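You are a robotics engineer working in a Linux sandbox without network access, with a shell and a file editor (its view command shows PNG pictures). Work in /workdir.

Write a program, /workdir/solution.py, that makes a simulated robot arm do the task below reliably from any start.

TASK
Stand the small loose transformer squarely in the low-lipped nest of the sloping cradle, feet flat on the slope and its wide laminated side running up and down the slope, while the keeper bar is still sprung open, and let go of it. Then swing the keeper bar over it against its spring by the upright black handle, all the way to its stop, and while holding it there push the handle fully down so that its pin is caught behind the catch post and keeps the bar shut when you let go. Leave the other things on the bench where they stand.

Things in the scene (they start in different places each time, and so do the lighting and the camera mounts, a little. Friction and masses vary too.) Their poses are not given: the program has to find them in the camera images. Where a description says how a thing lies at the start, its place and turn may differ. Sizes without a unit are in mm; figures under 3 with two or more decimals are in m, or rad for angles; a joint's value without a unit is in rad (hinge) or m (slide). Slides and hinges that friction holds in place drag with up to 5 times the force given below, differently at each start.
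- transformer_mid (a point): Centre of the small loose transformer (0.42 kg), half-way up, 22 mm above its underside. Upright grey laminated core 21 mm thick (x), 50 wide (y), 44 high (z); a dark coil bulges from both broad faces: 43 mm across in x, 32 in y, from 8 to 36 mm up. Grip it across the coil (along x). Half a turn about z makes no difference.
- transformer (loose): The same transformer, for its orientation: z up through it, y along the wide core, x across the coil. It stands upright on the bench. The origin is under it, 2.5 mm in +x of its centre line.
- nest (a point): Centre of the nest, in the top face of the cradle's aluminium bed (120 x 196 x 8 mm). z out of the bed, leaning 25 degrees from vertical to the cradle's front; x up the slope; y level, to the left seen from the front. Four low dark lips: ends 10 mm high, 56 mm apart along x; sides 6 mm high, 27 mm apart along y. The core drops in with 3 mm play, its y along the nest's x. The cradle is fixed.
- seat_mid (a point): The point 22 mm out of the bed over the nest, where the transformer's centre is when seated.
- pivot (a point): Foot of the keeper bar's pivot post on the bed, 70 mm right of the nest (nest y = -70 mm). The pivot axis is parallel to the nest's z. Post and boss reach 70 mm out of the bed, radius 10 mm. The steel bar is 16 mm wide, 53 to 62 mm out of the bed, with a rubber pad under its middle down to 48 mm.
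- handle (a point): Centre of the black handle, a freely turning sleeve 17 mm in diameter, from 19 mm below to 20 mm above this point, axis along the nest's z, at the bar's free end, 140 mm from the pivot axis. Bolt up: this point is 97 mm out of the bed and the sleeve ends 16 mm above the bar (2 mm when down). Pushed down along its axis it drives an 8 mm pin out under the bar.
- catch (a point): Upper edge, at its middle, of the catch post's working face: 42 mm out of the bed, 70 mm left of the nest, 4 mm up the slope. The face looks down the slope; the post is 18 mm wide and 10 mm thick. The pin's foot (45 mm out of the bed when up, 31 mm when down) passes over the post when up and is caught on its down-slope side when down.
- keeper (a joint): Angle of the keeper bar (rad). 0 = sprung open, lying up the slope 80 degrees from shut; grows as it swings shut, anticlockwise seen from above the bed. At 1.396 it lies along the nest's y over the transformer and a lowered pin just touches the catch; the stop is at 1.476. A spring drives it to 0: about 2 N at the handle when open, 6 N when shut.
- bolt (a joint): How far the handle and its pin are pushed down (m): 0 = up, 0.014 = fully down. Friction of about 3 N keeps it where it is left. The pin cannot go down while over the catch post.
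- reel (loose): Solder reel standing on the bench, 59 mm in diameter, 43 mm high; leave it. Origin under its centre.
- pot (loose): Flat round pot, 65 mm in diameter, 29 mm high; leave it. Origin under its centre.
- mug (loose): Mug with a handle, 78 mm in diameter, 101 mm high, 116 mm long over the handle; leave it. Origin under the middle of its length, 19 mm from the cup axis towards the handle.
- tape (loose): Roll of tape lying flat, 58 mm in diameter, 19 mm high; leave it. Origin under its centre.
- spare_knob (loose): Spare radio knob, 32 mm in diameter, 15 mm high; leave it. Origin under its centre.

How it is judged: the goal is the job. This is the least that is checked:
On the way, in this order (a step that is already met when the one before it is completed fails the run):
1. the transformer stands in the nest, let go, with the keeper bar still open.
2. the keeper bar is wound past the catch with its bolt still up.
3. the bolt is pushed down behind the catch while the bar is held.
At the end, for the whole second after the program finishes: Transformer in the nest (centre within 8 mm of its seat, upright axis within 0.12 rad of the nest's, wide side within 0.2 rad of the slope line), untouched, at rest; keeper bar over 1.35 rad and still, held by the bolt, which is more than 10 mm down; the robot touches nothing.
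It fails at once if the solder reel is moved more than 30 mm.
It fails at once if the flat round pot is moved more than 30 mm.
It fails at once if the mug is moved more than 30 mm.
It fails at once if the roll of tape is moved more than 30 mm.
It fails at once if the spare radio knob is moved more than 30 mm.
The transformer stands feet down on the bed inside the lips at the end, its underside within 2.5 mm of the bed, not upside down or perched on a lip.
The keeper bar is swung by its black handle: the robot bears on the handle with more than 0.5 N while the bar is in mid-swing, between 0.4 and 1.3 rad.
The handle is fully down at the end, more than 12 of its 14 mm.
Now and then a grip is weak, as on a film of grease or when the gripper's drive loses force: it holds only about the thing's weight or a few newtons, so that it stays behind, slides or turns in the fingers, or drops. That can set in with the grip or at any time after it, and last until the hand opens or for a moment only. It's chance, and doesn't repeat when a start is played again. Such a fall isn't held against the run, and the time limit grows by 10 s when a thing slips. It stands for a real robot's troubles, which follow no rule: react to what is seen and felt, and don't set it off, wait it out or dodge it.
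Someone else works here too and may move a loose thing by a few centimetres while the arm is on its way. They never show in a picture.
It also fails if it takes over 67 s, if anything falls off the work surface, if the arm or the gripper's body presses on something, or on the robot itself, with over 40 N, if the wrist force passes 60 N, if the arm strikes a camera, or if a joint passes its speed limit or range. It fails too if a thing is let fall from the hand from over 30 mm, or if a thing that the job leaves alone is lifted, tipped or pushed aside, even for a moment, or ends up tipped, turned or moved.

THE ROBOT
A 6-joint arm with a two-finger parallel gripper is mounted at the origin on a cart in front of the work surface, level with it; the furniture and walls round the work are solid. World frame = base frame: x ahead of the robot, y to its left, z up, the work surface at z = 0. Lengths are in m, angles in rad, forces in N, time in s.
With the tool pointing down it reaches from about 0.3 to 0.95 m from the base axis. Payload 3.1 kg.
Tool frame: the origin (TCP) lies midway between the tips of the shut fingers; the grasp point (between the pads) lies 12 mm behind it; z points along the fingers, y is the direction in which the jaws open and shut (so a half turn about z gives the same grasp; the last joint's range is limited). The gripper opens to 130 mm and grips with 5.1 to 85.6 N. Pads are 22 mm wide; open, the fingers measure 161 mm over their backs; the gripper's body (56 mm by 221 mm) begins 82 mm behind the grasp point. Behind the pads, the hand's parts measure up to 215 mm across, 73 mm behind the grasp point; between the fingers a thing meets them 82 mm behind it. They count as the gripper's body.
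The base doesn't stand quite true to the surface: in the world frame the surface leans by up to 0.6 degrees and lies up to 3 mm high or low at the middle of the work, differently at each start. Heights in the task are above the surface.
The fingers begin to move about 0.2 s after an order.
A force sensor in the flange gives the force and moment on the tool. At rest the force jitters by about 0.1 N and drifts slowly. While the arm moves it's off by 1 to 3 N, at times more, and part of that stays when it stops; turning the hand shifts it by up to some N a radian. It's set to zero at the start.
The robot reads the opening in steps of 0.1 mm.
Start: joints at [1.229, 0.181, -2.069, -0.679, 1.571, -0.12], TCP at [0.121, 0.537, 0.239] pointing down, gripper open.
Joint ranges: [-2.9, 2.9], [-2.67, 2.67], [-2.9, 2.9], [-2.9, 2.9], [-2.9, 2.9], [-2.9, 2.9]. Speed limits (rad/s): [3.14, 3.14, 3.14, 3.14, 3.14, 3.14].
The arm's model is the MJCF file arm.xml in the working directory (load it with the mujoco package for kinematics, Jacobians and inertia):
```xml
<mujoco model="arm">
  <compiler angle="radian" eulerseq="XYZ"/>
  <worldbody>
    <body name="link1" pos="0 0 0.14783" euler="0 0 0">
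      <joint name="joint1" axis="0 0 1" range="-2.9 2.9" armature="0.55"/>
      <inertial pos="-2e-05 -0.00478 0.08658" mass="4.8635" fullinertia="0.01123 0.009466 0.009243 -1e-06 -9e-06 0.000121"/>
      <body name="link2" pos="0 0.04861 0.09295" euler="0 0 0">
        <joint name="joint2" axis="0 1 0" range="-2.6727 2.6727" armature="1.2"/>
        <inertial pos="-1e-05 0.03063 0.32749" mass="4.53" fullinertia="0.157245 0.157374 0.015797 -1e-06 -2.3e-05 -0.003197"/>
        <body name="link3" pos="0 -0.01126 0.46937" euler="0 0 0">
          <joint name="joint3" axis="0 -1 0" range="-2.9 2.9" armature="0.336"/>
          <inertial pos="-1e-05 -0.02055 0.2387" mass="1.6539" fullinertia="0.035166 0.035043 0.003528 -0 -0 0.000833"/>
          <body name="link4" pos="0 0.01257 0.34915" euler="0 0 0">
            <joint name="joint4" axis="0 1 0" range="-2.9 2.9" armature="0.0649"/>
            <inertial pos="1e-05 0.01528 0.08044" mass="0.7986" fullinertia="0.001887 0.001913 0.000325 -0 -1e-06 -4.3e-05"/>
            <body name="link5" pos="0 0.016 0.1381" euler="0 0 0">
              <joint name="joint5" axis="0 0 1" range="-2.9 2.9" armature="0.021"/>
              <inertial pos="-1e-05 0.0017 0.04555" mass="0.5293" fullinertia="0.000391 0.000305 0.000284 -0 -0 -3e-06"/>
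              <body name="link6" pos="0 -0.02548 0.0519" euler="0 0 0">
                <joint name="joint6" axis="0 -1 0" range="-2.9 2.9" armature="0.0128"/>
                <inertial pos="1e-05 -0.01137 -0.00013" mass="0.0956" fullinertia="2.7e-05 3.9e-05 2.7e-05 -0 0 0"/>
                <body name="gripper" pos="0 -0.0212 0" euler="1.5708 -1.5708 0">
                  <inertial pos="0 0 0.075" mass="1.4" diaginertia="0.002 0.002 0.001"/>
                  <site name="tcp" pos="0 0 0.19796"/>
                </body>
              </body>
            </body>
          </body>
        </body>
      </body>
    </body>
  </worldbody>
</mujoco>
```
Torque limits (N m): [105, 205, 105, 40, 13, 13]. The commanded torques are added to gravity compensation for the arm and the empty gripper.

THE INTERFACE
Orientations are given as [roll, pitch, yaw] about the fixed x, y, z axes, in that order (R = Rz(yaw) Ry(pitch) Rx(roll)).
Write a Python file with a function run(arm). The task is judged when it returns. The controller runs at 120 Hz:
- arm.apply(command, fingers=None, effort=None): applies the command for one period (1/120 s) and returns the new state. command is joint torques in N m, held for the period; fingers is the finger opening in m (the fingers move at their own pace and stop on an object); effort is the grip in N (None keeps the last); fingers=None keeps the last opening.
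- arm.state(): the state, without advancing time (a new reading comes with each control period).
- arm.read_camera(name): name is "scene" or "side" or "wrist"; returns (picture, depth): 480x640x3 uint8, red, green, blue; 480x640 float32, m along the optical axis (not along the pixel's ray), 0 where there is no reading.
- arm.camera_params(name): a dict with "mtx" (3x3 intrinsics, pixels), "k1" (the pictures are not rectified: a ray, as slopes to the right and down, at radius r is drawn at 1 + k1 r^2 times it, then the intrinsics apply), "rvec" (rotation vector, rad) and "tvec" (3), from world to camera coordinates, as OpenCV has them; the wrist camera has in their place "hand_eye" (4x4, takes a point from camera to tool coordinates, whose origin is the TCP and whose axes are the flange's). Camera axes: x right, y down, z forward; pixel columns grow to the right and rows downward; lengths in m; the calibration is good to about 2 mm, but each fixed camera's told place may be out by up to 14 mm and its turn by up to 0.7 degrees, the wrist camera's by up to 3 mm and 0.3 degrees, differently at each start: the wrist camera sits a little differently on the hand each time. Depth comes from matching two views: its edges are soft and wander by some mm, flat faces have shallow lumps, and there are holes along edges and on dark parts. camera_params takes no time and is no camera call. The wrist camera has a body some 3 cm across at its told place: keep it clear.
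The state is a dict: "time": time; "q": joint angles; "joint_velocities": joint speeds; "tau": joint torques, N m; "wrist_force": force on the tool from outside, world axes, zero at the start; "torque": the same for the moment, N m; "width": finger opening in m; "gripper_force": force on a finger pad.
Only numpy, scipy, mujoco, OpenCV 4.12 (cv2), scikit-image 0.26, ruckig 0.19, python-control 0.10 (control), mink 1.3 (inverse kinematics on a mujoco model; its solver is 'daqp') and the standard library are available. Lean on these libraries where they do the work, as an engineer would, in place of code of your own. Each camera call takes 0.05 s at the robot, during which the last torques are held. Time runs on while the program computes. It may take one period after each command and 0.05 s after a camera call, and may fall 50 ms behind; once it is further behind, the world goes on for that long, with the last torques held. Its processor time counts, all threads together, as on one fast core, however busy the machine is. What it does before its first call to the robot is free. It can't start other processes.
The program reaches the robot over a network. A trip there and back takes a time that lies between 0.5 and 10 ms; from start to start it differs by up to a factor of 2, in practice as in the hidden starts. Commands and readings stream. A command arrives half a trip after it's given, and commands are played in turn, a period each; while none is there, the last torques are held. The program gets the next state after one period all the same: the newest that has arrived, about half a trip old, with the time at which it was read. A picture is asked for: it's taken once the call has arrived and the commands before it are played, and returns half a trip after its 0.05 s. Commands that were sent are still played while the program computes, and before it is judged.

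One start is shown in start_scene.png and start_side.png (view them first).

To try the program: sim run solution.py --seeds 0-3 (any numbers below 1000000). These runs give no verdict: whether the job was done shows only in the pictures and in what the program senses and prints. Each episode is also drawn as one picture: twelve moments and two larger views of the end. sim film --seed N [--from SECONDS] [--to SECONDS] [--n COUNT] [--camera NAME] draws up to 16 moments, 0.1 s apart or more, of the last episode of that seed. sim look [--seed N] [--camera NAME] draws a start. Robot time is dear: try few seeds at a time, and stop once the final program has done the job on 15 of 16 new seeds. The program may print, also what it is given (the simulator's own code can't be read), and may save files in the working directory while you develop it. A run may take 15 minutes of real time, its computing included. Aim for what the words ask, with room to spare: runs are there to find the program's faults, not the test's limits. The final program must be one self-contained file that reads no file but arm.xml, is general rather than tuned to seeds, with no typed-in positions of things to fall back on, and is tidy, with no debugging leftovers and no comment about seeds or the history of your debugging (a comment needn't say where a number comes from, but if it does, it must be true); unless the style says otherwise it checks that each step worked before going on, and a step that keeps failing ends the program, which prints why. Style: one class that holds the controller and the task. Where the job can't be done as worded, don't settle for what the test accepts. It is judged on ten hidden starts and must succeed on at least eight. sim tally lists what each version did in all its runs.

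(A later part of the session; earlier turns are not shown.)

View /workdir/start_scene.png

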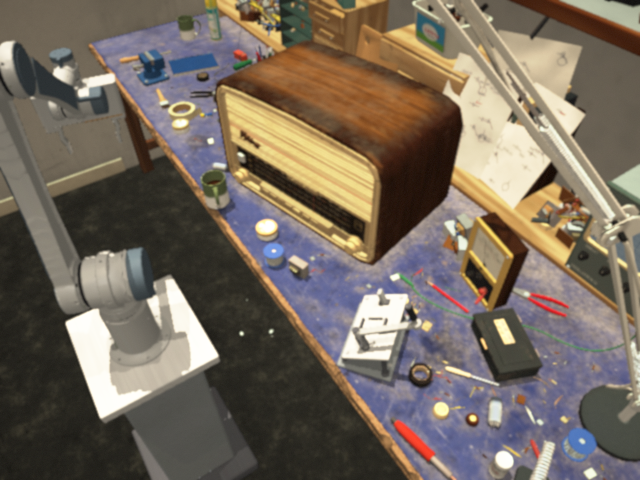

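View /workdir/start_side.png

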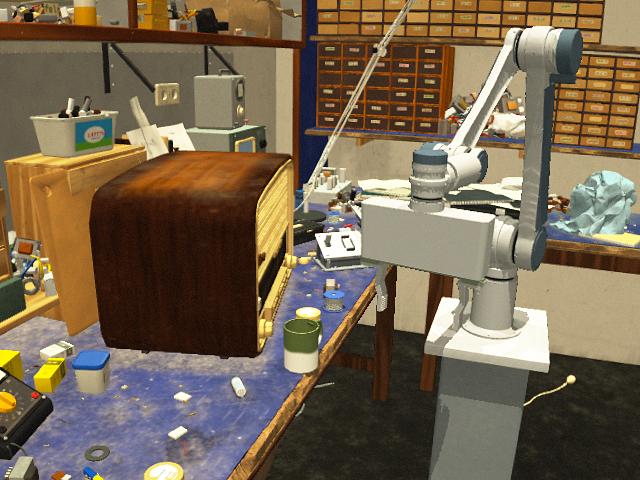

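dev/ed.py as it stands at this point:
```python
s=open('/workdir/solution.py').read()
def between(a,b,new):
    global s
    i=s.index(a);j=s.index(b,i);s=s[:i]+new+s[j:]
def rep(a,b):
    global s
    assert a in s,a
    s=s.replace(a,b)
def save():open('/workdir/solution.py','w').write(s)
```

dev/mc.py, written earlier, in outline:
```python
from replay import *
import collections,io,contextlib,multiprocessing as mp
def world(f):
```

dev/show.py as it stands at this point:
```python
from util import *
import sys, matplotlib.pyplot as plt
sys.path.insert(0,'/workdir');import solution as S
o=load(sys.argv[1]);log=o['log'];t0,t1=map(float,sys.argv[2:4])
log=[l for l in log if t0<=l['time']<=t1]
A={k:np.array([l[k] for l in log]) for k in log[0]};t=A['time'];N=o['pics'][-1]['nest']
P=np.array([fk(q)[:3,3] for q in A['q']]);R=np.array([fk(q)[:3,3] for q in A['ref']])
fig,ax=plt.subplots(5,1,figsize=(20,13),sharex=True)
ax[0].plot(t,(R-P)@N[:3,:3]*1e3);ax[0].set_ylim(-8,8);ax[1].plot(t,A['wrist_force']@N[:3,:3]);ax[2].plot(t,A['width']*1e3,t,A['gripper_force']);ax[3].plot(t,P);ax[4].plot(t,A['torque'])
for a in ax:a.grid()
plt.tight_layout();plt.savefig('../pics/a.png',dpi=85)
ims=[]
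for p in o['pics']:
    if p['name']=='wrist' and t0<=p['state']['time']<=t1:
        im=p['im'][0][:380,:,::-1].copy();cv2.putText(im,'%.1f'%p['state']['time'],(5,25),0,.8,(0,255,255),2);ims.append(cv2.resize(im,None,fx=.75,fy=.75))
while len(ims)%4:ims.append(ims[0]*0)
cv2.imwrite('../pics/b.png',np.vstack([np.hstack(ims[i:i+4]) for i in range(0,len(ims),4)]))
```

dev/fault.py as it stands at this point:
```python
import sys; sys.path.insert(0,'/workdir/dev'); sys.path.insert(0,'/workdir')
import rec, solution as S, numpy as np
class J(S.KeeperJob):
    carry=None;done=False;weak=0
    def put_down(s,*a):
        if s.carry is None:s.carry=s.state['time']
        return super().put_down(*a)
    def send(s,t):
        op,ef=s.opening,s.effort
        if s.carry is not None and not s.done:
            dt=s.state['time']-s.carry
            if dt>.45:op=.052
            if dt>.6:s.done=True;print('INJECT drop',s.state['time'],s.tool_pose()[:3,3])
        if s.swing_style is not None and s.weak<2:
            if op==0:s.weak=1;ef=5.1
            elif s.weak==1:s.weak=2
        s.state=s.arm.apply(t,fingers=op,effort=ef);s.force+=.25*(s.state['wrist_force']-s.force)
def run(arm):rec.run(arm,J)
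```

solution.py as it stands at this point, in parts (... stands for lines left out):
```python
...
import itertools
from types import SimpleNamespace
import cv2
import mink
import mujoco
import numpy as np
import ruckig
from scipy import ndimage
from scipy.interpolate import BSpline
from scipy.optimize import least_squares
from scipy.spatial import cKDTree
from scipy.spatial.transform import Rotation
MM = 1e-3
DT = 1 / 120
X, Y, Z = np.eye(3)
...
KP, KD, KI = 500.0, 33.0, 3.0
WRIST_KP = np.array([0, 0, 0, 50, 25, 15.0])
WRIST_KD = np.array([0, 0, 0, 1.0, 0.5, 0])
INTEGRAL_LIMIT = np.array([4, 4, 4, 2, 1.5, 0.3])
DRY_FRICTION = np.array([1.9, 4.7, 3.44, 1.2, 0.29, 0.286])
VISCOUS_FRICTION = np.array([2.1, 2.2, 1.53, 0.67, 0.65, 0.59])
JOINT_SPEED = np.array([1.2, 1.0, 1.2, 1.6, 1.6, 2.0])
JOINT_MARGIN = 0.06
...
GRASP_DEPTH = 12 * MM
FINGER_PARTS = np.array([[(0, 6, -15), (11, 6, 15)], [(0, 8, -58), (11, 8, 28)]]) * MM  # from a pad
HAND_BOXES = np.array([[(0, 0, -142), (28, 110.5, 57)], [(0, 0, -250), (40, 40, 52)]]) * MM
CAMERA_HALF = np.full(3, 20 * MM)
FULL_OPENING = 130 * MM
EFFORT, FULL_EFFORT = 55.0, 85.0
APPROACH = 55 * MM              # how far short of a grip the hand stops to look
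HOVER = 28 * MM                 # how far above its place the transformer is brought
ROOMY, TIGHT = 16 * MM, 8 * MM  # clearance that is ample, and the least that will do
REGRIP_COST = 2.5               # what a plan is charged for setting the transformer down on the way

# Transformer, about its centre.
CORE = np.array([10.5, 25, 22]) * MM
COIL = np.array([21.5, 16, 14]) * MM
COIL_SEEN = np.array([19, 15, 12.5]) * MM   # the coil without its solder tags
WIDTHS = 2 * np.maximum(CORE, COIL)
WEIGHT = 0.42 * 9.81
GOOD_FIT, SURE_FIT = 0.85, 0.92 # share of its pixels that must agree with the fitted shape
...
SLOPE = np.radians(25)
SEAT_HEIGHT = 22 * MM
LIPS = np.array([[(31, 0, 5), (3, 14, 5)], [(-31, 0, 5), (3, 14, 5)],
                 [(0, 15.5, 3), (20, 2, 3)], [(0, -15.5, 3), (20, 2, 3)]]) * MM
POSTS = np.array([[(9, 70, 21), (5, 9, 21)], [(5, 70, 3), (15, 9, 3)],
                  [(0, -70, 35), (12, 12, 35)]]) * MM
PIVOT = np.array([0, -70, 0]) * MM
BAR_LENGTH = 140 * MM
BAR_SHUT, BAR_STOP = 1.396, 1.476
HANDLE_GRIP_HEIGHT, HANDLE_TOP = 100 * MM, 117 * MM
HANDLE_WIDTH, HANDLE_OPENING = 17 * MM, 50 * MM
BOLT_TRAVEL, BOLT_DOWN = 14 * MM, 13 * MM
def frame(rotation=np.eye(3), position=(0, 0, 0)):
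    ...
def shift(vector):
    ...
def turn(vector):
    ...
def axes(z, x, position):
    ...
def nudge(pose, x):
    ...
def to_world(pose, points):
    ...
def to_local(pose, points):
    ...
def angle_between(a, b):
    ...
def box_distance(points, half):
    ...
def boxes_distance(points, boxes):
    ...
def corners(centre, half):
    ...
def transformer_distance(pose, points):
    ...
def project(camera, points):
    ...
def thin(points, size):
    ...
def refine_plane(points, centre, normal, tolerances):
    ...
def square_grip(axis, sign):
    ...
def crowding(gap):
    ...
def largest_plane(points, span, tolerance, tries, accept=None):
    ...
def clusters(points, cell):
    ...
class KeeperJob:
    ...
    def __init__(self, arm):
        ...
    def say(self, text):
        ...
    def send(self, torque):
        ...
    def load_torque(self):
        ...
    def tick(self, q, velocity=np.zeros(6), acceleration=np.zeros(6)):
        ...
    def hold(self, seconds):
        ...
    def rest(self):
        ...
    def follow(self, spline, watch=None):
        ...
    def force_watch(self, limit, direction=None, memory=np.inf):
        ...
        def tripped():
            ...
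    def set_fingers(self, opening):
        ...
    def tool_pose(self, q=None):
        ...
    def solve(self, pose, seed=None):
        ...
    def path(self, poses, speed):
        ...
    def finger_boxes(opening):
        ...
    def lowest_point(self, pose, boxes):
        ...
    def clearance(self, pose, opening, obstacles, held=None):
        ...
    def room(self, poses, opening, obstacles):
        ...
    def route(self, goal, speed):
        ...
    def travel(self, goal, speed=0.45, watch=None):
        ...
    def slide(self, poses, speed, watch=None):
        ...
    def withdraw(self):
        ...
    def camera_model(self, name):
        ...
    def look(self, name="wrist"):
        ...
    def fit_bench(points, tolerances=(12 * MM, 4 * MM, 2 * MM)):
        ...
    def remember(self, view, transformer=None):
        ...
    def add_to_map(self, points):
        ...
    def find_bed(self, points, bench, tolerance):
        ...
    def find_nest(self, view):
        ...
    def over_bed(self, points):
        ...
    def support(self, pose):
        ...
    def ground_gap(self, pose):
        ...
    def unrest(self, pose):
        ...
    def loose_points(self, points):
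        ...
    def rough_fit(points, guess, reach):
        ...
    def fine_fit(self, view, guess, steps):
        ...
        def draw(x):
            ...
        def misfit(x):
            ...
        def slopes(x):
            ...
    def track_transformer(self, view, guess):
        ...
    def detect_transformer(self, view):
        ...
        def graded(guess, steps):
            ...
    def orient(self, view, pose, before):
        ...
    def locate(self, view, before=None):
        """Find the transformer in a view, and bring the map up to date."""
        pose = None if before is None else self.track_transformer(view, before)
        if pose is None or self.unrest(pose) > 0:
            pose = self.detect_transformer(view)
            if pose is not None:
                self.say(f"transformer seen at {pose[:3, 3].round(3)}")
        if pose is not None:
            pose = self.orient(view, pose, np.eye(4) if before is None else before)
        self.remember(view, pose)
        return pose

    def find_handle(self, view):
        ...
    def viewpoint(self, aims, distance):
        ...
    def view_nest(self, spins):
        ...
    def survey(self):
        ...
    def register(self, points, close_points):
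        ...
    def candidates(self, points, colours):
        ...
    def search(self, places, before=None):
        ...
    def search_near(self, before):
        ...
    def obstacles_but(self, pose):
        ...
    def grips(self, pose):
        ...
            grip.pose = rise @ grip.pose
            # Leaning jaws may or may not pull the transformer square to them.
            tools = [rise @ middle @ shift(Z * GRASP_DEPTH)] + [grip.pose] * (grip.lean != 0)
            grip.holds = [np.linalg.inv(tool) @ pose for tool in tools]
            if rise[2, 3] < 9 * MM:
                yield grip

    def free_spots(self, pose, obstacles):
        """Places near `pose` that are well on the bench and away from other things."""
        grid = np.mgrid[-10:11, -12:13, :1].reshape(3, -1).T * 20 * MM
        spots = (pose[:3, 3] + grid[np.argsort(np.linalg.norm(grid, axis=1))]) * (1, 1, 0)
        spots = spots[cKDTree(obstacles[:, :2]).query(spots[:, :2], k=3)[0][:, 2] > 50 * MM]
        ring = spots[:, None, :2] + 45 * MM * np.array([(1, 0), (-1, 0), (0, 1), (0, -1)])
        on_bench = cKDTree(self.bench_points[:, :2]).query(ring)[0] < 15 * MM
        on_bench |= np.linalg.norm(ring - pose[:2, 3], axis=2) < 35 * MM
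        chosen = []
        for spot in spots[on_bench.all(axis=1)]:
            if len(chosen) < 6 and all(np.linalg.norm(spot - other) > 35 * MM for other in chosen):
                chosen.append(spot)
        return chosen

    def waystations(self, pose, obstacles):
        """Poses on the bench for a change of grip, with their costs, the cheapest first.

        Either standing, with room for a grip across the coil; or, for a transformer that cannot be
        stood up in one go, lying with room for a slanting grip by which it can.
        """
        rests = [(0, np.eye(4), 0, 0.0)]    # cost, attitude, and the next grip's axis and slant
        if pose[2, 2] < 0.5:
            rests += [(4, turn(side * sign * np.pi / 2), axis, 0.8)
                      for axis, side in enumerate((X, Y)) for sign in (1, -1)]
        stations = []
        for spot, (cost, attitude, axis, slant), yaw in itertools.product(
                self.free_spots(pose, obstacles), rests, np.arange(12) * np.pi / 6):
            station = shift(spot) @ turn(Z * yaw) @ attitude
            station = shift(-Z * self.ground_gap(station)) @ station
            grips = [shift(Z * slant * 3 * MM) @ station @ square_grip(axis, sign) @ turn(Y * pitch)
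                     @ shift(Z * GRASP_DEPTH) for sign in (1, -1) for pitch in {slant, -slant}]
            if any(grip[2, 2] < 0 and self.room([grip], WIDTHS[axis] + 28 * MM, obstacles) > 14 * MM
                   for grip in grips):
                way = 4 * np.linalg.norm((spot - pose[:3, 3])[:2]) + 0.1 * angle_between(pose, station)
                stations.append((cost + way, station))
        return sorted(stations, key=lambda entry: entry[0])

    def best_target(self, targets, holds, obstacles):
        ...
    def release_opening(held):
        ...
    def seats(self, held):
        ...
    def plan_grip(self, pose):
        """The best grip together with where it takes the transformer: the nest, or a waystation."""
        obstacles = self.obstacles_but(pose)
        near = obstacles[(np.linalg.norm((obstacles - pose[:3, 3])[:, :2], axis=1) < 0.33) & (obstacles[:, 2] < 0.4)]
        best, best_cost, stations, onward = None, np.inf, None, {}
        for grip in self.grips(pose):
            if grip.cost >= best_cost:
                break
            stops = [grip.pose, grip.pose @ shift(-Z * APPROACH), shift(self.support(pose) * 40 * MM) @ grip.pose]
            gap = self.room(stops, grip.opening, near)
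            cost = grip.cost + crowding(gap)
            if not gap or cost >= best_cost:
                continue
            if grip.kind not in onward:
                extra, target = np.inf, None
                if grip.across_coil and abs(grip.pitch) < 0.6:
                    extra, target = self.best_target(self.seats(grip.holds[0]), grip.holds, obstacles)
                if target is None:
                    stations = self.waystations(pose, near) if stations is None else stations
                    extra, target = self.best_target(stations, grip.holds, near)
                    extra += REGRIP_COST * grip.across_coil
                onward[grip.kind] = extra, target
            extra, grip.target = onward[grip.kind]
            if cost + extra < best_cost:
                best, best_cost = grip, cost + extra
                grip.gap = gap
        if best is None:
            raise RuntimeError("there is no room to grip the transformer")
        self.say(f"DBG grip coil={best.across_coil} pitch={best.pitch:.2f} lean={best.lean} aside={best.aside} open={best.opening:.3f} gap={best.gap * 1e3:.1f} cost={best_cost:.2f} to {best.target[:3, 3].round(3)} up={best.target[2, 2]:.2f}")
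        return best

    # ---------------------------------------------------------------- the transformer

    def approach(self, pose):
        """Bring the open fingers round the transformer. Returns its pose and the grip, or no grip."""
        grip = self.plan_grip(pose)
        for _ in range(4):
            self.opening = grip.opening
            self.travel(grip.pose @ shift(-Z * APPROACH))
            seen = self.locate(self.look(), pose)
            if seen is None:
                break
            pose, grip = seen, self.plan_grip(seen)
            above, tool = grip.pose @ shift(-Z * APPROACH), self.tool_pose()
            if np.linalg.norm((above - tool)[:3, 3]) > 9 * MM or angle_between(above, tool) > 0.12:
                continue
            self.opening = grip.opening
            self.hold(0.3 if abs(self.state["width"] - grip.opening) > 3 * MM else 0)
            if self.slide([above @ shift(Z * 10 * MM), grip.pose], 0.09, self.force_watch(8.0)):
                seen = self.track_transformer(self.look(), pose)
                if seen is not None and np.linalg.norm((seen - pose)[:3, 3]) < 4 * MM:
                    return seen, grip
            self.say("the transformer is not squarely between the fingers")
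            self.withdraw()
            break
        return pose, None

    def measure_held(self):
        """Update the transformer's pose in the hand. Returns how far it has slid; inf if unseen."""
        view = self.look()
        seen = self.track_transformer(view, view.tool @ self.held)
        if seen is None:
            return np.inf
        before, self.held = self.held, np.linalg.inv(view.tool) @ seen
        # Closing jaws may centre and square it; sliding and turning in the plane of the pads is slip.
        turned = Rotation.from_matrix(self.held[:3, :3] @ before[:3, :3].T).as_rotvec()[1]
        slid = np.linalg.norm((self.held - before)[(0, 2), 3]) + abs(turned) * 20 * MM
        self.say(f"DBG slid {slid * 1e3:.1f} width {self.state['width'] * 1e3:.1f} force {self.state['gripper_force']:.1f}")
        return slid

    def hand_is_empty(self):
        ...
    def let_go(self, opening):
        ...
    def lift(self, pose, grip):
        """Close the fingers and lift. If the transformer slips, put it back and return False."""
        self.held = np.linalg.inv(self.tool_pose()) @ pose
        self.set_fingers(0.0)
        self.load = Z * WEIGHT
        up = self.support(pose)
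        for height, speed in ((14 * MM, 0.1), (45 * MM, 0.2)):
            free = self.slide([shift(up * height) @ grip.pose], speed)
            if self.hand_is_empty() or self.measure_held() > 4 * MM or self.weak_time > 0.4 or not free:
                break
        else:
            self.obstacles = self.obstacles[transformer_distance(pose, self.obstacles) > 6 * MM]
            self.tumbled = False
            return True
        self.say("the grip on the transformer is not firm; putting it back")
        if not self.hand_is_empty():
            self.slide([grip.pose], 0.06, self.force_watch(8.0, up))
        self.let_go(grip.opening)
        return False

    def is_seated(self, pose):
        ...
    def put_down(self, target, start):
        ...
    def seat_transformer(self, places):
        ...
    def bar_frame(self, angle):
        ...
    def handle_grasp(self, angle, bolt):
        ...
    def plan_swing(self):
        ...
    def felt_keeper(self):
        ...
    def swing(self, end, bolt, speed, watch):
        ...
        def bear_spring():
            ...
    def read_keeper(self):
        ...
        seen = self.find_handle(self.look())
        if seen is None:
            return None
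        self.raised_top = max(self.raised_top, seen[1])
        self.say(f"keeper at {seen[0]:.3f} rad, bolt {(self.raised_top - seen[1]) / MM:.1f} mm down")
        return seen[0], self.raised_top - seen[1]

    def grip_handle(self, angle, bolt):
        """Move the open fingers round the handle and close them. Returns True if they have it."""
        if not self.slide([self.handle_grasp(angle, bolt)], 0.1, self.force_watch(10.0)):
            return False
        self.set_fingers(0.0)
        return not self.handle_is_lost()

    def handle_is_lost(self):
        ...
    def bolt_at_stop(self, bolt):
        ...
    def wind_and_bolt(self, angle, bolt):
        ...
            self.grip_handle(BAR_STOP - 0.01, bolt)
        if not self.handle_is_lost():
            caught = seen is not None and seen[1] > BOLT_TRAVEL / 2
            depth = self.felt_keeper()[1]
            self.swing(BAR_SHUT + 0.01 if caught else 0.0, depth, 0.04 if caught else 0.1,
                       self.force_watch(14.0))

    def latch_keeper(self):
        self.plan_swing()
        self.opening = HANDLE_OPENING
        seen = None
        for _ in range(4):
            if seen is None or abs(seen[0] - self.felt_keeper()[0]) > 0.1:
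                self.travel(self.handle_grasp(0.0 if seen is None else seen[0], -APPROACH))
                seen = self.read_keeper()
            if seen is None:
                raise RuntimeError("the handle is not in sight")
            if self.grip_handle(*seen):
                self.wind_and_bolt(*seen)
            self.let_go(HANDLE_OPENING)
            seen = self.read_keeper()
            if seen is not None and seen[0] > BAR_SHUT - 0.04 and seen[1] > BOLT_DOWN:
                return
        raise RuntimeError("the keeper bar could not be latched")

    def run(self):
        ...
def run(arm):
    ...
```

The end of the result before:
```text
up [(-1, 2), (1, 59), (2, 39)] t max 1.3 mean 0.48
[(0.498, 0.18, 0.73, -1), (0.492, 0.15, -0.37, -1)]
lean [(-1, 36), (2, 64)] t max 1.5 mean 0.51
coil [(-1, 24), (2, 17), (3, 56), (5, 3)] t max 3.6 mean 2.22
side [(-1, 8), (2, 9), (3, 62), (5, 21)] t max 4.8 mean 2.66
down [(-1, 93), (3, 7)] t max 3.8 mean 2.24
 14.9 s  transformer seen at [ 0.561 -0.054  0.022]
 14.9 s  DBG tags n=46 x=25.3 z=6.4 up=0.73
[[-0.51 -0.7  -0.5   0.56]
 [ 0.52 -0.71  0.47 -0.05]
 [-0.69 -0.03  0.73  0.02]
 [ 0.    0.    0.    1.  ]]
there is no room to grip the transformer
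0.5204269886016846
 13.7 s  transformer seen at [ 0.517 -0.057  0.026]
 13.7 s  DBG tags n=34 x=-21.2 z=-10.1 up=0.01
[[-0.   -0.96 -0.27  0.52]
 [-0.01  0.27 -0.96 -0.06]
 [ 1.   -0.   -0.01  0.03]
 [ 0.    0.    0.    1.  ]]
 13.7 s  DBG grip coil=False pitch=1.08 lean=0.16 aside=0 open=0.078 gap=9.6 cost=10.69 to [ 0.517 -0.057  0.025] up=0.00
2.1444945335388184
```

```bash
cd /workdir/dev; python - <<'E'
from ed import *
between("    def approach(","    def measure_held(",'''    def approach(self, pose):
        """Bring the open fingers round the transformer. Returns its pose and the grip, or no grip."""
        grip = self.plan_grip(pose)
        for _ in range(4):
            self.opening = grip.opening
            self.travel(grip.pose @ shift(-Z * APPROACH))
            before, pose = pose, self.locate(self.look(), pose)
            if pose is None:
                return before, None
            grip.pose = pose @ np.linalg.inv(before) @ grip.pose
            if (np.linalg.norm((pose - before)[:3, 3]) < 6 * MM and angle_between(pose, before) < 0.12
                    and self.room([grip.pose], grip.opening, self.obstacles_but(pose))):
                break
            grip = self.plan_grip(pose)
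        else:
            return pose, None
        if self.slide([grip.pose @ shift(-Z * 45 * MM), grip.pose], 0.09, self.force_watch(8.0)):
            seen = self.track_transformer(self.look(), pose)
            if seen is not None and np.linalg.norm((seen - pose)[:3, 3]) < 4 * MM:
                return seen, grip
        self.say("the transformer is not squarely between the fingers")
        self.withdraw()
        return pose, None

''')
rep('''            pose = self.orient(view, pose, np.eye(4) if before is None else before)
''','''            pose = self.orient(view, pose, np.eye(4) if before is None else before)
            if pose[2, 2] > np.cos(0.1) and not self.over_bed(pose[:3, 3]):
                pose = axes(self.bench[:3, 2], pose[:3, 0], pose[:3, 3])
''')
save()
E
cat > v16.py <<'E'
from mc import *
for f in ['224966336','224958162']:
  j=world(f);j.say=print;rng=np.random.default_rng(1)
  for k in range(4):
    T=S.shift((.46,rng.uniform(-.1,.2),0))@S.turn(S.Z*rng.uniform(-3.14,3.14))@S.turn(S.X*np.pi/2);T=S.shift(-S.Z*j.ground_gap(T))@T
    if S.transformer_distance(T,j.obstacles).min()<.004:continue
    print('--')
    try:
        for n in range(4):
            print(T[:3,2].round(2),end=' ');T=j.plan_grip(T).target
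            if j.over_bed(T[:3,3]):break
    except RuntimeError as e:print(e)
E
python v16.py
```

```text
--
[-0.54 -0.84  0.  ] DBG grip coil=True pitch=1.07 lean=0 aside=0 open=0.071 gap=22.3 cost=8.70 to [0.46  0.148 0.022] up=0.00
[-0.5  -0.87  0.  ] DBG grip coil=True pitch=1.07 lean=0 aside=0 open=0.071 gap=19.8 cost=8.69 to [0.46  0.148 0.022] up=0.00
[-0.5  -0.87  0.  ] DBG grip coil=True pitch=1.07 lean=0 aside=0 open=0.071 gap=19.8 cost=8.69 to [0.46  0.148 0.022] up=0.00
[-0.5  -0.87  0.  ] DBG grip coil=True pitch=1.07 lean=0 aside=0 open=0.071 gap=19.8 cost=8.69 to [0.46  0.148 0.022] up=0.00
--
[0.31 0.95 0.  ] DBG grip coil=False pitch=-1.57 lean=0 aside=0 open=0.072 gap=23.2 cost=8.54 to [0.46  0.014 0.026] up=0.00
[-0.5   0.87  0.  ] DBG grip coil=True pitch=-0.82 lean=0 aside=0 open=0.071 gap=13.0 cost=5.72 to [0.46  0.014 0.023] up=1.00
[0. 0. 1.] DBG grip coil=True pitch=0.00 lean=0 aside=0 open=0.071 gap=18.5 cost=0.27 to [ 0.499 -0.327  0.089] up=0.91
--
[0.32 0.95 0.  ] DBG grip coil=True pitch=-1.57 lean=0 aside=0 open=0.071 gap=22.0 cost=8.43 to [ 0.44  -0.017  0.026] up=0.00
[-0.5   0.87  0.  ] DBG grip coil=True pitch=-0.82 lean=0 aside=0 open=0.071 gap=25.3 cost=5.25 to [ 0.44  -0.017  0.023] up=1.00
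[0. 0. 1.] DBG grip coil=True pitch=0.00 lean=0 aside=0 open=0.071 gap=25.6 cost=0.27 to [ 0.499 -0.327  0.089] up=0.91
--
[-0.46 -0.89  0.  ] DBG grip coil=True pitch=0.82 lean=0 aside=0 open=0.071 gap=16.5 cost=5.34 to [0.42  0.034 0.023] up=1.00
[0. 0. 1.] DBG grip coil=True pitch=0.00 lean=0 aside=0 open=0.071 gap=29.1 cost=0.27 to [ 0.499 -0.327  0.089] up=0.91
```

```bash
cd /workdir/dev; python - <<'E'
from ed import *
rep('''            if any(grip[2, 2] < 0 and self.room([grip], WIDTHS[axis] + 28 * MM, obstacles) > 14 * MM
                   for grip in grips):
''','''            if any(self.room([grip, grip @ shift(-Z * APPROACH), shift(Z * LIFT) @ grip],
                             WIDTHS[axis] + 28 * MM, obstacles) > 14 * MM for grip in grips if grip[2, 2] < 0):
''')
rep("shift(self.support(pose) * 40 * MM)","shift(self.support(pose) * LIFT)");rep("(45 * MM, 0.2)","(LIFT, 0.2)")
rep("HOVER = 28 * MM ","LIFT = 45 * MM                  # how far the transformer is raised before it is carried\nHOVER = 28 * MM ")
save()
E
OMP_NUM_THREADS=1 python mc.py up side coil; cd ..;F='hyp\|DBG swing\|cand\|DBG handle\|scene shift\|DBG track 0.9\|DBG slid 0\.\|22.\] tilt'; sim run dev/fault.py --seeds 11-12 | grep -v "$F";  sim run dev/fault.py --seeds 6 | grep -v "$F"
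```

```text
up [(-1, 2), (1, 56), (2, 42)] t max 1.7 mean 0.61
[(0.498, 0.18, 0.73, -1), (0.492, 0.15, -0.37, -1)]
side [(-1, 10), (2, 9), (3, 59), (5, 22)] t max 4.9 mean 3.13
coil [(-1, 25), (2, 17), (3, 53), (5, 5)] t max 4.5 mean 2.65
seed 11: ran (19.4 s, 4.62 s of it while the program computed)
  peaks (forces smoothed over 0.04 s; joint_speed as a share of its limit): {'wrist_N': 4.79, 'joint_speed': 0.64}
  printed:
      4.7 s  nest at [ 0.4614 -0.3551  0.0668]; camera offset [ 3.6 -1.2  0. ] mm
      5.9 s  transformer seen at [ 0.445 -0.135  0.019]
      5.9 s  DBG tags n=121 x=21.4 z=5.5 up=1.00
      5.9 s  DBG grip coil=True pitch=0.00 lean=0 aside=0 open=0.071 gap=33.2 cost=0.30 to [ 0.458 -0.346  0.087] up=0.90
      7.3 s  DBG tags n=253 x=22.2 z=7.4 up=1.00
    INJECT drop 11.2833 [ 0.451889   -0.2696671   0.08495965]
     11.8 s  the transformer has slipped out of the hand
     13.4 s  DBG track 0.05 [ -1.7  -9.7 -10. ] 0.383
     14.7 s  DBG track 0.10 [ -9.1 -10.  -10. ] 0.420
     14.7 s  transformer seen at [ 0.405 -0.218  0.018]
     14.7 s  DBG tags n=66 x=-21.4 z=-13.3 up=1.00
     14.7 s  DBG seat [-154.2   -9.2   18.6] tilt 0.437 yaw 0.173
     14.7 s  giving up: there is no room to grip the transformer
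    data/r_226246486.pkl
seed 12: stopped at 67.00 s: out of time (67.0 s, 8.27 s of it while the program computed)
  peaks (forces smoothed over 0.04 s; joint_speed as a share of its limit): {'wrist_N': 36.4, 'joint_speed': 0.64}
  printed:
      4.5 s  nest at [ 0.4667 -0.3275  0.0729]; camera offset [0.4 1.6 0. ] mm
      6.0 s  transformer seen at [0.438 0.01  0.024]
      6.0 s  DBG tags n=83 x=21.6 z=6.6 up=1.00
      6.0 s  DBG grip coil=True pitch=0.00 lean=0 aside=0 open=0.071 gap=34.1 cost=0.32 to [ 0.463 -0.319  0.093] up=0.90
      7.4 s  DBG tags n=271 x=22.4 z=6.8 up=1.00
    INJECT drop 11.3 [ 0.44060221 -0.04354588  0.10370672]
     11.8 s  the transformer has slipped out of the hand
     13.4 s  DBG track 0.05 [ -2.1  -9.2 -10. ] 0.373
     13.4 s  transformer seen at [ 0.533 -0.217  0.025]
     13.4 s  DBG tags n=28 x=-21.2 z=10.7 up=-0.02
     13.4 s  DBG seat [-90.9 103.1 -11.1] tilt 1.152 yaw 0.410
     13.4 s  DBG grip coil=False pitch=0.01 lean=0.16 aside=-0.006 open=0.072 gap=11.9 cost=8.86 to [ 0.453 -0.217  0.022] up=0.00
     16.5 s  DBG tags n=149 x=20.6 z=11.0 up=-0.01
     19.9 s  DBG seat [-119.    29.     0.3] tilt 1.166 yaw 0.428
     24.1 s  DBG tags n=98 x=21.5 z=11.4 up=-0.01
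     24.1 s  DBG seat [-117.6   29.3    1.8] tilt 1.173 yaw 0.419
     24.1 s  DBG grip coil=False pitch=-0.83 lean=0 aside=0 open=0.078 gap=15.6 cost=7.21 to [ 0.454 -0.177  0.024] up=1.00
     28.4 s  DBG tags n=65 x=22.5 z=10.9 up=0.01
     31.8 s  it sits too crookedly in the hand; setting it down for another grip
     31.8 s  DBG seat [-135.    37.5    9.5] tilt 0.443 yaw -0.837
     38.8 s  DBG tags n=275 x=20.9 z=11.7 up=1.00
     38.8 s  DBG seat [-134.6   37.1    9.6] tilt 0.435 yaw -0.838
     38.8 s  DBG grip coil=True pitch=0.00 lean=0 aside=0 open=0.071 gap=26.9 cost=0.66 to [ 0.463 -0.319  0.093] up=0.90
     40.2 s  DBG tags n=239 x=23.5 z=8.3 up=1.00
     46.6 s  DBG seat [-0.   1.1 23.9] tilt 0.006 yaw 0.001
     48.0 s  DBG tags n=235 x=23.8 z=7.8 up=0.90
     48.0 s  DBG seat [-0.8  0.8 23.4] tilt 0.022 yaw -0.022
     48.0 s  the transformer stands in the nest
     49.1 s  keeper at -0.003 rad, bolt 0.0 mm down
     54.1 s  keeper at 1.493 rad, bolt 0.0 mm down
     55.6 s  keeper at 1.498 rad, bolt 0.0 mm down
     55.6 s  the handle slips; gripping it afresh with a finger still behind it
     57.5 s  keeper at 1.492 rad, bolt 0.0 mm down
     59.0 s  keeper at 1.493 rad, bolt 0.0 mm down
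     59.0 s  the handle slips; gripping it afresh with a finger still behind it
     60.5 s  keeper at 1.493 rad, bolt 0.2 mm down
     62.2 s  keeper at 1.495 rad, bolt 0.1 mm down
     66.4 s  keeper at -0.001 rad, bolt 0.2 mm down
    data/r_226311388.pkl
seed 11 drawn, picture: /workdir/pics/film_34_11.png
seed 12 drawn, picture: /workdir/pics/film_34_12.png
2 run
seed 6: ran (17.44 s, 3.8 s of it while the program computed)
  peaks (forces smoothed over 0.04 s; joint_speed as a share of its limit): {'wrist_N': 9.53, 'joint_speed': 0.63}
  printed:
      4.1 s  nest at [ 0.5261 -0.3239  0.0738]; camera offset [ 1.6 -0.1  0. ] mm
      5.9 s  transformer seen at [0.419 0.138 0.029]
      5.9 s  DBG tags n=107 x=21.1 z=8.0 up=1.00
      5.9 s  DBG grip coil=True pitch=0.00 lean=0 aside=0 open=0.071 gap=16.9 cost=0.26 to [ 0.522 -0.316  0.094] up=0.91
      7.2 s  DBG tags n=264 x=22.4 z=6.7 up=1.00
    INJECT drop 11.1583 [0.44476628 0.024256   0.07390567]
     11.7 s  the transformer has slipped out of the hand
     13.3 s  DBG track 0.07 [  2.6 -22.3 -34.1] 0.350
     13.3 s  transformer seen at [ 0.482 -0.102  0.027]
     13.3 s  DBG tags n=78 x=-21.3 z=-13.7 up=1.00
     13.3 s  DBG seat [-217.2   61.2   47.9] tilt 0.434 yaw 0.061
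     13.3 s  giving up: there is no room to grip the transformer
    data/r_226340537.pkl
seed 6 drawn, picture: /workdir/pics/film_35_6.png
1 run
```

```bash
cd /workdir/dev; python show.py 226311388 49 66
```

View /workdir/pics/a.png

View /workdir/pics/b.png

```text
Traceback (most recent call last):
  File "/workdir/dev/show.py", line 4, in <module>
    o=load(sys.argv[1]);log=o['log'];t0,t1=map(float,sys.argv[2:4])
  File "/workdir/dev/util.py", line 29, in load
    o=pickle.load(open('/workdir/data/r_%s.pkl'%f,'rb'))
                  ~~~~^^^^^^^^^^^^^^^^^^^^^^^^^^^^^^^^^
FileNotFoundError: [Errno 2] No such file or directory: '/workdir/data/r_226311388.pkl'
```

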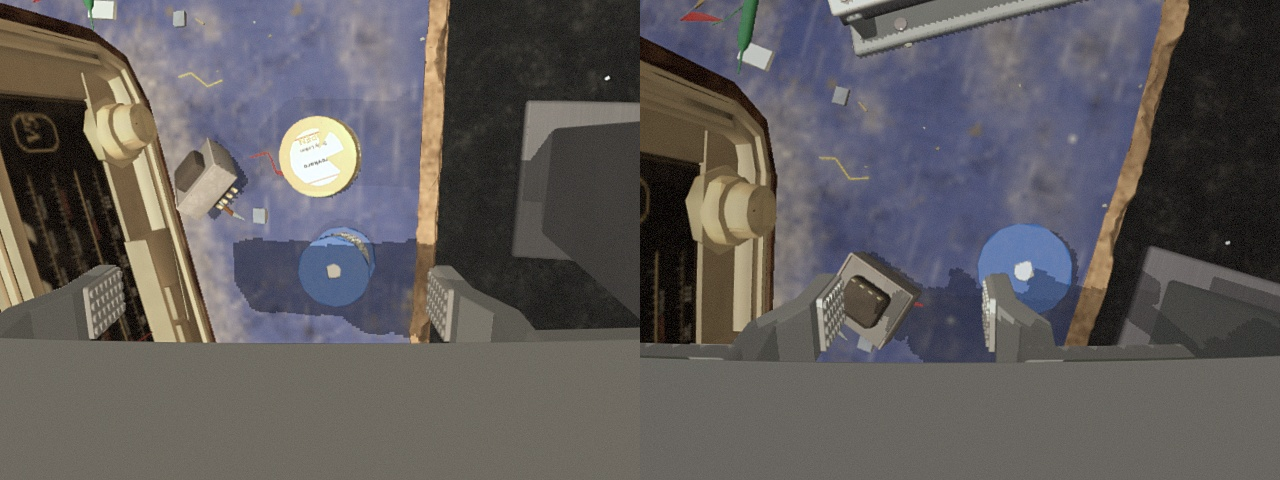

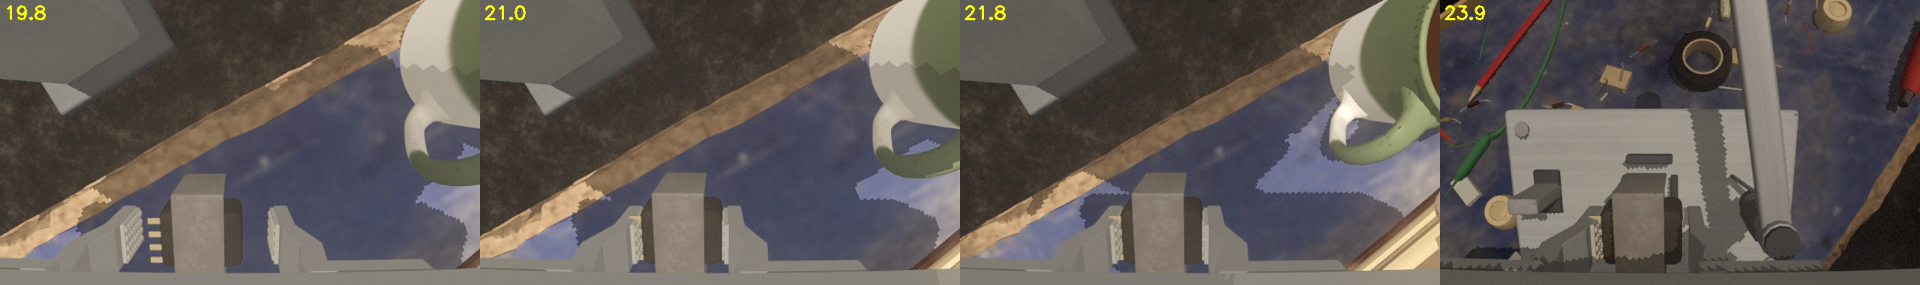

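```bash
cd /workdir; sed 's/carry=None;done=False/carry=None;done=True/' dev/fault.py > dev/fault_h.py; F='hyp\|DBG swing\|cand\|DBG handle\|scene shift\|DBG track 0.9\|DBG slid 0\.\|22.\] tilt'; sim run dev/fault_h.py --seeds 12 | grep -v "$F" | tee /tmp/o.txt; cd dev; python show.py $(grep -o 'r_[0-9]*' /tmp/o.txt | cut -c3-) 19 34
```

View /workdir/pics/a.png

```text
seed 12: ran (44.03 s, 1.23 s of it while the program computed)
  peaks (forces smoothed over 0.04 s; joint_speed as a share of its limit): {'wrist_N': 35.96, 'joint_speed': 0.64}
  printed:
      4.6 s  nest at [ 0.4669 -0.3275  0.0729]; camera offset [0.6 1.4 0. ] mm
      6.0 s  transformer seen at [0.438 0.01  0.024]
      6.0 s  DBG tags n=79 x=21.3 z=6.6 up=1.00
      6.0 s  DBG grip coil=True pitch=0.00 lean=0 aside=0 open=0.071 gap=33.8 cost=0.29 to [ 0.463 -0.319  0.093] up=0.90
      7.4 s  DBG tags n=296 x=22.7 z=6.7 up=1.00
     14.5 s  DBG seat [ 0.3  0.4 23.9] tilt 0.011 yaw 0.003
     15.9 s  DBG tags n=237 x=22.6 z=5.8 up=0.90
     15.9 s  DBG seat [-0.3 -0.  23.5] tilt 0.012 yaw 0.025
     15.9 s  the transformer stands in the nest
     17.0 s  keeper at -0.001 rad, bolt 0.0 mm down
     22.1 s  keeper at 1.493 rad, bolt 0.0 mm down
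     23.5 s  keeper at 1.499 rad, bolt 0.0 mm down
     23.5 s  the handle slips; gripping it afresh with a finger still behind it
     25.4 s  keeper at 1.493 rad, bolt 0.0 mm down
     26.9 s  keeper at 1.495 rad, bolt 0.0 mm down
     26.9 s  the handle slips; gripping it afresh with a finger still behind it
     28.5 s  keeper at 1.494 rad, bolt 0.1 mm down
     30.1 s  keeper at 1.496 rad, bolt 0.1 mm down
     34.3 s  keeper at -0.000 rad, bolt 0.3 mm down
     38.7 s  keeper at 1.487 rad, bolt 0.1 mm down
     40.2 s  keeper at 1.486 rad, bolt 14.1 mm down
     42.6 s  keeper at 1.390 rad, bolt 14.4 mm down
     42.6 s  done
    data/r_226440556.pkl
seed 12 drawn, picture: /workdir/pics/film_36_12.png
1 run
```

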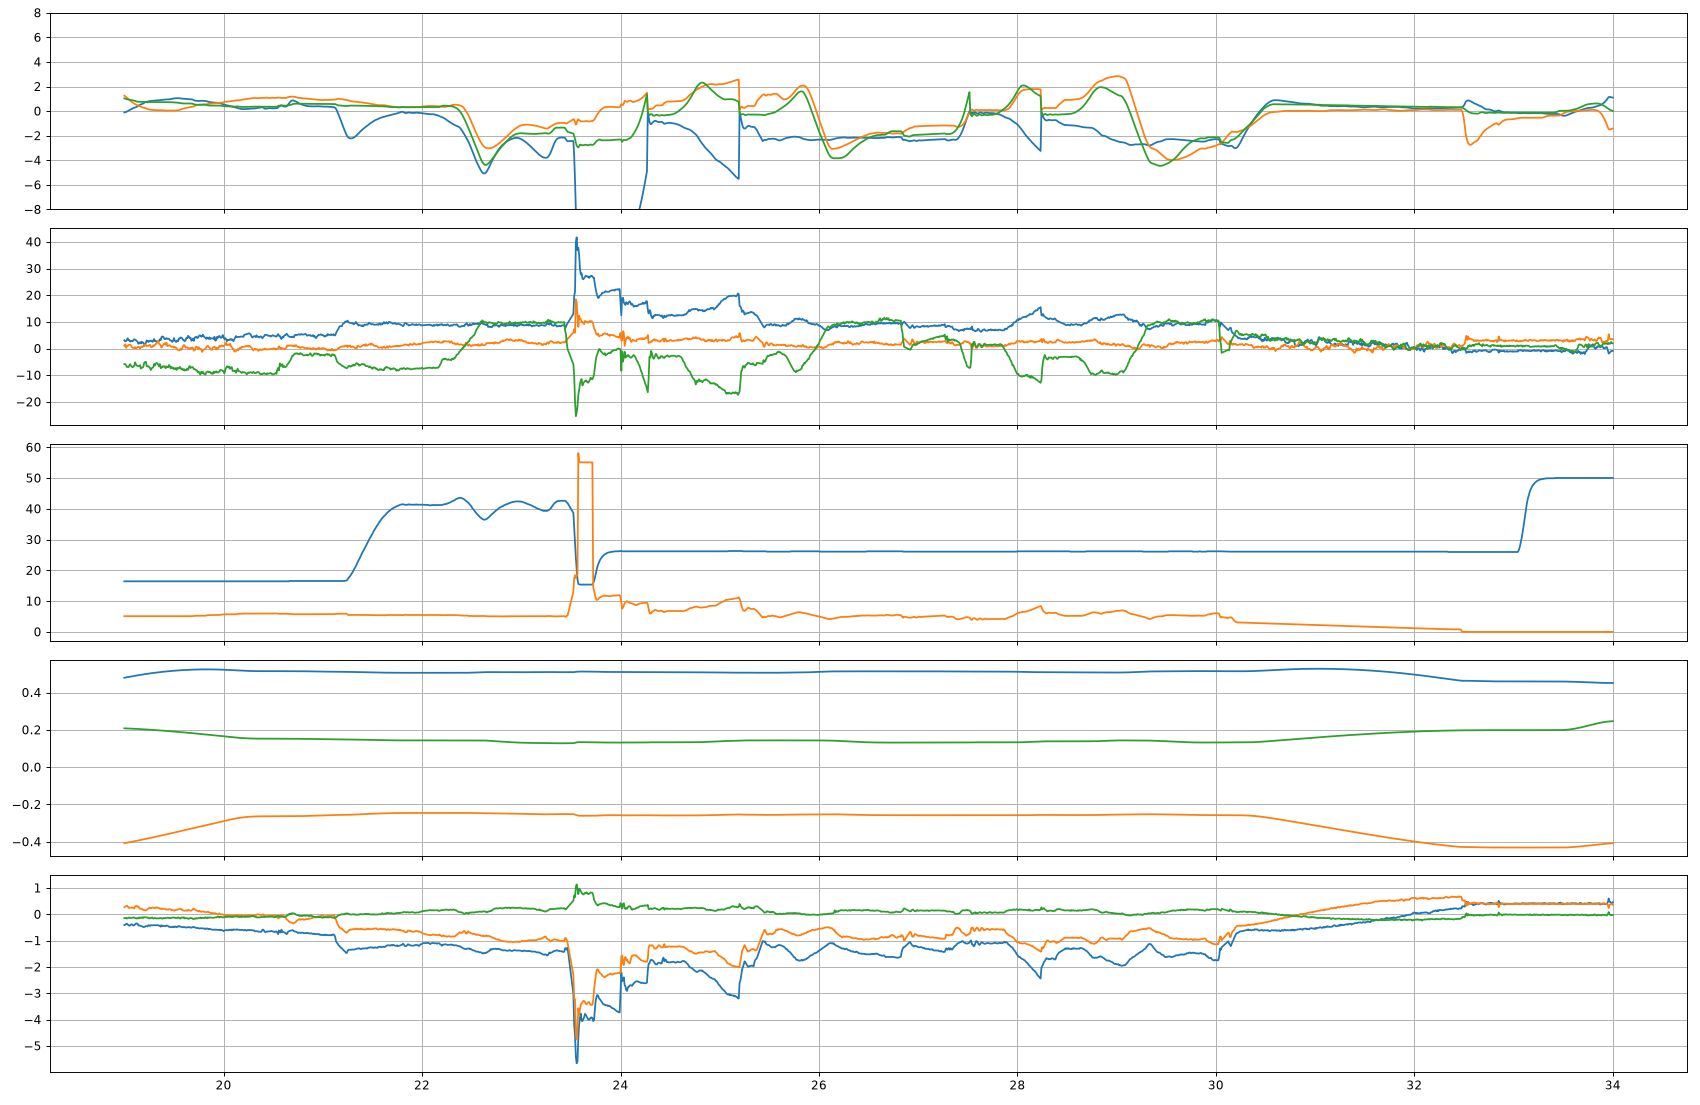

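```bash
cd /workdir/dev; python - <<'E'
from ed import *
between("    def grip_handle(","    def latch_keeper(",'''    def grip_handle(self, angle, bolt, limit):
        """Move the open fingers round the handle and close them. Returns True if they have it."""
        if not self.slide([self.handle_grasp(angle, bolt)], 0.1, self.force_watch(limit)):
            return False
        self.set_fingers(0.0)
        return not self.handle_is_lost()

    def handle_is_lost(self):
        return self.state["width"] < HANDLE_WIDTH - 6 * MM

    def bolt_at_stop(self):
        """Press the bar on to its stop and push the handle down there. Returns what is seen after."""
        up, depth = self.nest[:3, 2], self.felt_keeper()[1]
        met = self.force_watch(8.0, -self.bar_frame(BAR_STOP)[:3, 1])
        self.swing(BAR_STOP + 0.06, depth, 0.025, lambda: met() or self.state["width"] > HANDLE_WIDTH + 5 * MM)
        seen = self.read_keeper()
        if seen is None or seen[0] < BAR_STOP - 0.025 or self.state["width"] > HANDLE_WIDTH + 3 * MM:
            return seen
        angle, depth = self.felt_keeper()
        stroke = BOLT_TRAVEL - seen[1] + 3.5 * MM
        self.slide([self.handle_grasp(angle + 0.02, depth + push) for push in (0, stroke)], 0.025,
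                   self.force_watch(33.0, up))
        return self.read_keeper()

    def wind_and_bolt(self):
        """Swing the gripped handle to the stop, push it down, and ease the bar back to where it rests."""
        angle, depth = self.felt_keeper()
        if angle < BAR_SHUT - 0.1:
            jam = self.force_watch(30.0)
            # A slight upward pull keeps the pin above the catch post.
            self.swing(BAR_STOP - 0.06, -1.5 * MM, 0.14, lambda: jam() or self.handle_is_lost())
        for attempt in range(3):
            seen = None if self.handle_is_lost() else self.bolt_at_stop()
            if seen is None or seen[0] < BAR_SHUT - 0.1 or seen[1] > BOLT_DOWN or attempt == 2:
                break
            self.say("the handle slips; gripping it afresh with a finger still behind it")
            self.swing(BAR_STOP - 0.01, self.felt_keeper()[1], 0.05, self.force_watch(25.0))
            self.set_fingers(HANDLE_WIDTH + 10 * MM)
            if not self.grip_handle(BAR_STOP - 0.01, seen[1], 25.0):
                break
        if not self.handle_is_lost():
            caught = seen is not None and seen[1] > BOLT_TRAVEL / 2
            self.swing(BAR_SHUT + 0.01 if caught else 0.0, self.felt_keeper()[1], 0.04 if caught else 0.1,
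                       self.force_watch(18.0))

''')
rep("        angle, depth = self.felt_keeper()\n        if angle < BAR_SHUT - 0.1:","        if self.felt_keeper()[0] < BAR_SHUT - 0.1:")
rep("            if self.grip_handle(*seen):\n                self.wind_and_bolt(*seen)","            if self.grip_handle(*seen, 10.0):\n                self.wind_and_bolt()")
save()
E
cat > v17.py <<'E'
from mc import *
j=world('224958162');j.say=print
T=S.shift((.45,-.1,0))@S.turn(S.Z*.1)@S.turn(S.X*np.pi);T=S.shift(-S.Z*j.ground_gap(T))@T
ob=j.obstacles;print(np.round(j.free_spots(T,ob),2));st=j.waystations(T,ob)
for c,s in st:
    if s[2,2]<.5:
        r=[]
        for ax in (0,1):
          for sg in(1,-1):
            for p in (2.39,-2.39):
                g=s@S.square_grip(ax,sg)@S.turn(S.Y*p)@S.shift(S.Z*.012)
                if g[2,2]<-.6:r.append((round(j.clearance(g,.06,ob)*1e3),j.solve(g) is not None))
        print(round(c,2),s[:3,3].round(2),s[:3,2].round(2),r)
E
python v17.py
```

```text
[[ 0.51 -0.06  0.  ]
 [ 0.53 -0.1   0.  ]
 [ 0.45 -0.02  0.  ]
 [ 0.47 -0.18  0.  ]
 [ 0.51 -0.16  0.  ]
 [ 0.41 -0.02  0.  ]]
4.45 [ 0.51 -0.06  0.03] [-0.5  -0.87  0.  ] [(-28, True), (-28, True)]
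4.48 [ 0.51 -0.06  0.03] [-0.87 -0.5   0.  ] [(-28, True), (-28, True)]
4.48 [ 0.45 -0.02  0.03] [ 0. -1.  0.] [(-4, True), (-4, True)]
4.48 [ 0.45 -0.02  0.03] [-0.5   0.87  0.  ] [(-2, True), (-2, True)]
4.49 [ 0.45 -0.02  0.03] [-0.5  -0.87  0.  ] [(-27, True), (-27, True)]
4.51 [ 0.53 -0.1   0.03] [-0.87 -0.5   0.  ] [(-28, True), (-28, True)]
4.51 [ 0.45 -0.02  0.02] [-0.5   0.87  0.  ] [(-2, True), (-2, True)]
4.52 [ 0.41 -0.02  0.03] [ 0. -1.  0.] [(26, True), (26, True)]
4.52 [ 0.41 -0.02  0.03] [0. 1. 0.] [(11, True), (11, True)]
4.52 [ 0.41 -0.02  0.03] [ 0.5  -0.87  0.  ] [(26, False), (26, False)]
4.52 [ 0.51 -0.06  0.03] [-0.87 -0.5   0.  ] [(-28, True), (-28, True)]
4.56 [ 0.53 -0.1   0.03] [-0.87 -0.5   0.  ] [(-28, True), (-28, True)]
4.56 [ 0.45 -0.02  0.02] [-0.5   0.87  0.  ] [(-2, True), (-2, True)]
4.56 [ 0.51 -0.06  0.03] [-0.5  -0.87  0.  ] [(-28, True), (-28, True)]
4.56 [ 0.41 -0.02  0.02] [0. 1. 0.] [(6, True), (6, True)]
4.57 [ 0.41 -0.02  0.02] [0. 1. 0.] [(6, True), (6, True)]
4.59 [ 0.45 -0.02  0.03] [-0.5  -0.87  0.  ] [(-27, True), (-27, True)]
4.6 [ 0.45 -0.02  0.03] [-0.5   0.87  0.  ] [(-2, True), (-2, True)]
4.63 [ 0.45 -0.02  0.03] [-0. -1.  0.] [(-4, True), (-4, True)]
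4.64 [ 0.41 -0.02  0.03] [ 0.5  -0.87  0.  ] [(26, False), (26, False)]
4.66 [ 0.41 -0.02  0.03] [0. 1. 0.] [(11, True), (11, True)]
4.66 [ 0.41 -0.02  0.03] [-0. -1.  0.] [(26, True), (26, True)]
```

```bash
cd /workdir/dev; python - <<'E'
from ed import *
between("    def free_spots(","    def waystations(",'''    def free_spots(self, pose, obstacles):
        """Places well on the bench and clear of other things: near `pose`, and far from tall things."""
        spots = (pose[:3, 3] + np.mgrid[-20:21, -12:13, :1].reshape(3, -1).T * (10 * MM, 20 * MM, 0)) * (1, 1, 0)
        spots = spots[cKDTree(obstacles[:, :2]).query(spots[:, :2], k=3)[0][:, 2] > 48 * MM]
        ring = spots[:, None, :2] + 45 * MM * np.array([(1, 0), (-1, 0), (0, 1), (0, -1)])
        on_bench = cKDTree(self.bench_points[:, :2]).query(ring)[0] < 12 * MM
        on_bench |= np.linalg.norm(ring - pose[:2, 3], axis=2) < 35 * MM
        spots = spots[on_bench.all(axis=1)]
        elbow_room = cKDTree(obstacles[obstacles[:, 2] > 0.11, :2]).query(spots[:, :2])[0]
        price = np.linalg.norm((spots - pose[:3, 3])[:, :2], axis=1) - 2.5 * np.minimum(elbow_room, 0.16)
        chosen = []
        for spot in spots[np.argsort(price)]:
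            if len(chosen) < 5 and all(np.linalg.norm(spot - other) > 45 * MM for other in chosen):
                chosen.append(spot)
        return chosen

''')
rep('''            if any(self.room([grip, grip @ shift(-Z * APPROACH), shift(Z * LIFT) @ grip],
                             WIDTHS[axis] + 28 * MM, obstacles) > 14 * MM for grip in grips if grip[2, 2] < 0):
                way = 4 * np.linalg.norm((spot - pose[:3, 3])[:2]) + 0.1 * angle_between(pose, station)
''','''            way = 4 * np.linalg.norm((spot - pose[:3, 3])[:2]) + 0.1 * angle_between(pose, station)
            if way > 0.1 and any(
                    self.room([grip, grip @ shift(-Z * APPROACH), shift(Z * LIFT) @ grip],
                              WIDTHS[axis] + 28 * MM, obstacles) > 14 * MM for grip in grips if grip[2, 2] < 0):
''')
save()
E
OMP_NUM_THREADS=1 python mc.py up lean side coil down; cat > v18.py <<'E'
from mc import *
import cProfile,pstats
cProfile.run("one(('224966336','side',1))",'/tmp/p');pstats.Stats('/tmp/p').sort_stats('cumtime').print_stats(16)
E
python v18.py | tail -22
```

```text
up [(1, 54), (2, 46)] t max 2.0 mean 0.53
[]
lean [(-1, 35), (2, 65)] t max 2.0 mean 0.59
side [(-1, 1), (2, 11), (3, 88)] t max 4.9 mean 3.10
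coil [(-1, 2), (2, 18), (3, 80)] t max 4.3 mean 2.67
down [(-1, 65), (3, 35)] t max 3.7 mean 2.58
   Ordered by: cumulative time
   List reduced from 485 to 16 due to restriction <16>

   ncalls  tottime  percall  cumtime  percall filename:lineno(function)
   174839   16.140    0.000   95.347    0.001 /workdir/solution.py:384(clearance)
   349680   11.489    0.000   53.543    0.000 /workdir/solution.py:116(boxes_distance)
    88524   46.930    0.001   47.406    0.001 /workdir/solution.py:332(solve)
  1225513   39.132    0.000   39.132    0.000 /workdir/solution.py:109(box_distance)
   291233    2.135    0.000   18.897    0.000 /workdir/solution.py:83(axes)
   242118    0.221    0.000   17.265    0.000 /workdir/solution.py:566(support)
   242210    0.706    0.000   17.055    0.000 /workdir/solution.py:562(over_bed)
   406005    1.579    0.000   13.243    0.000 /workdir/solution.py:380(lowest_point)
   823916   11.930    0.000   11.930    0.000 /workdir/solution.py:100(to_local)
```

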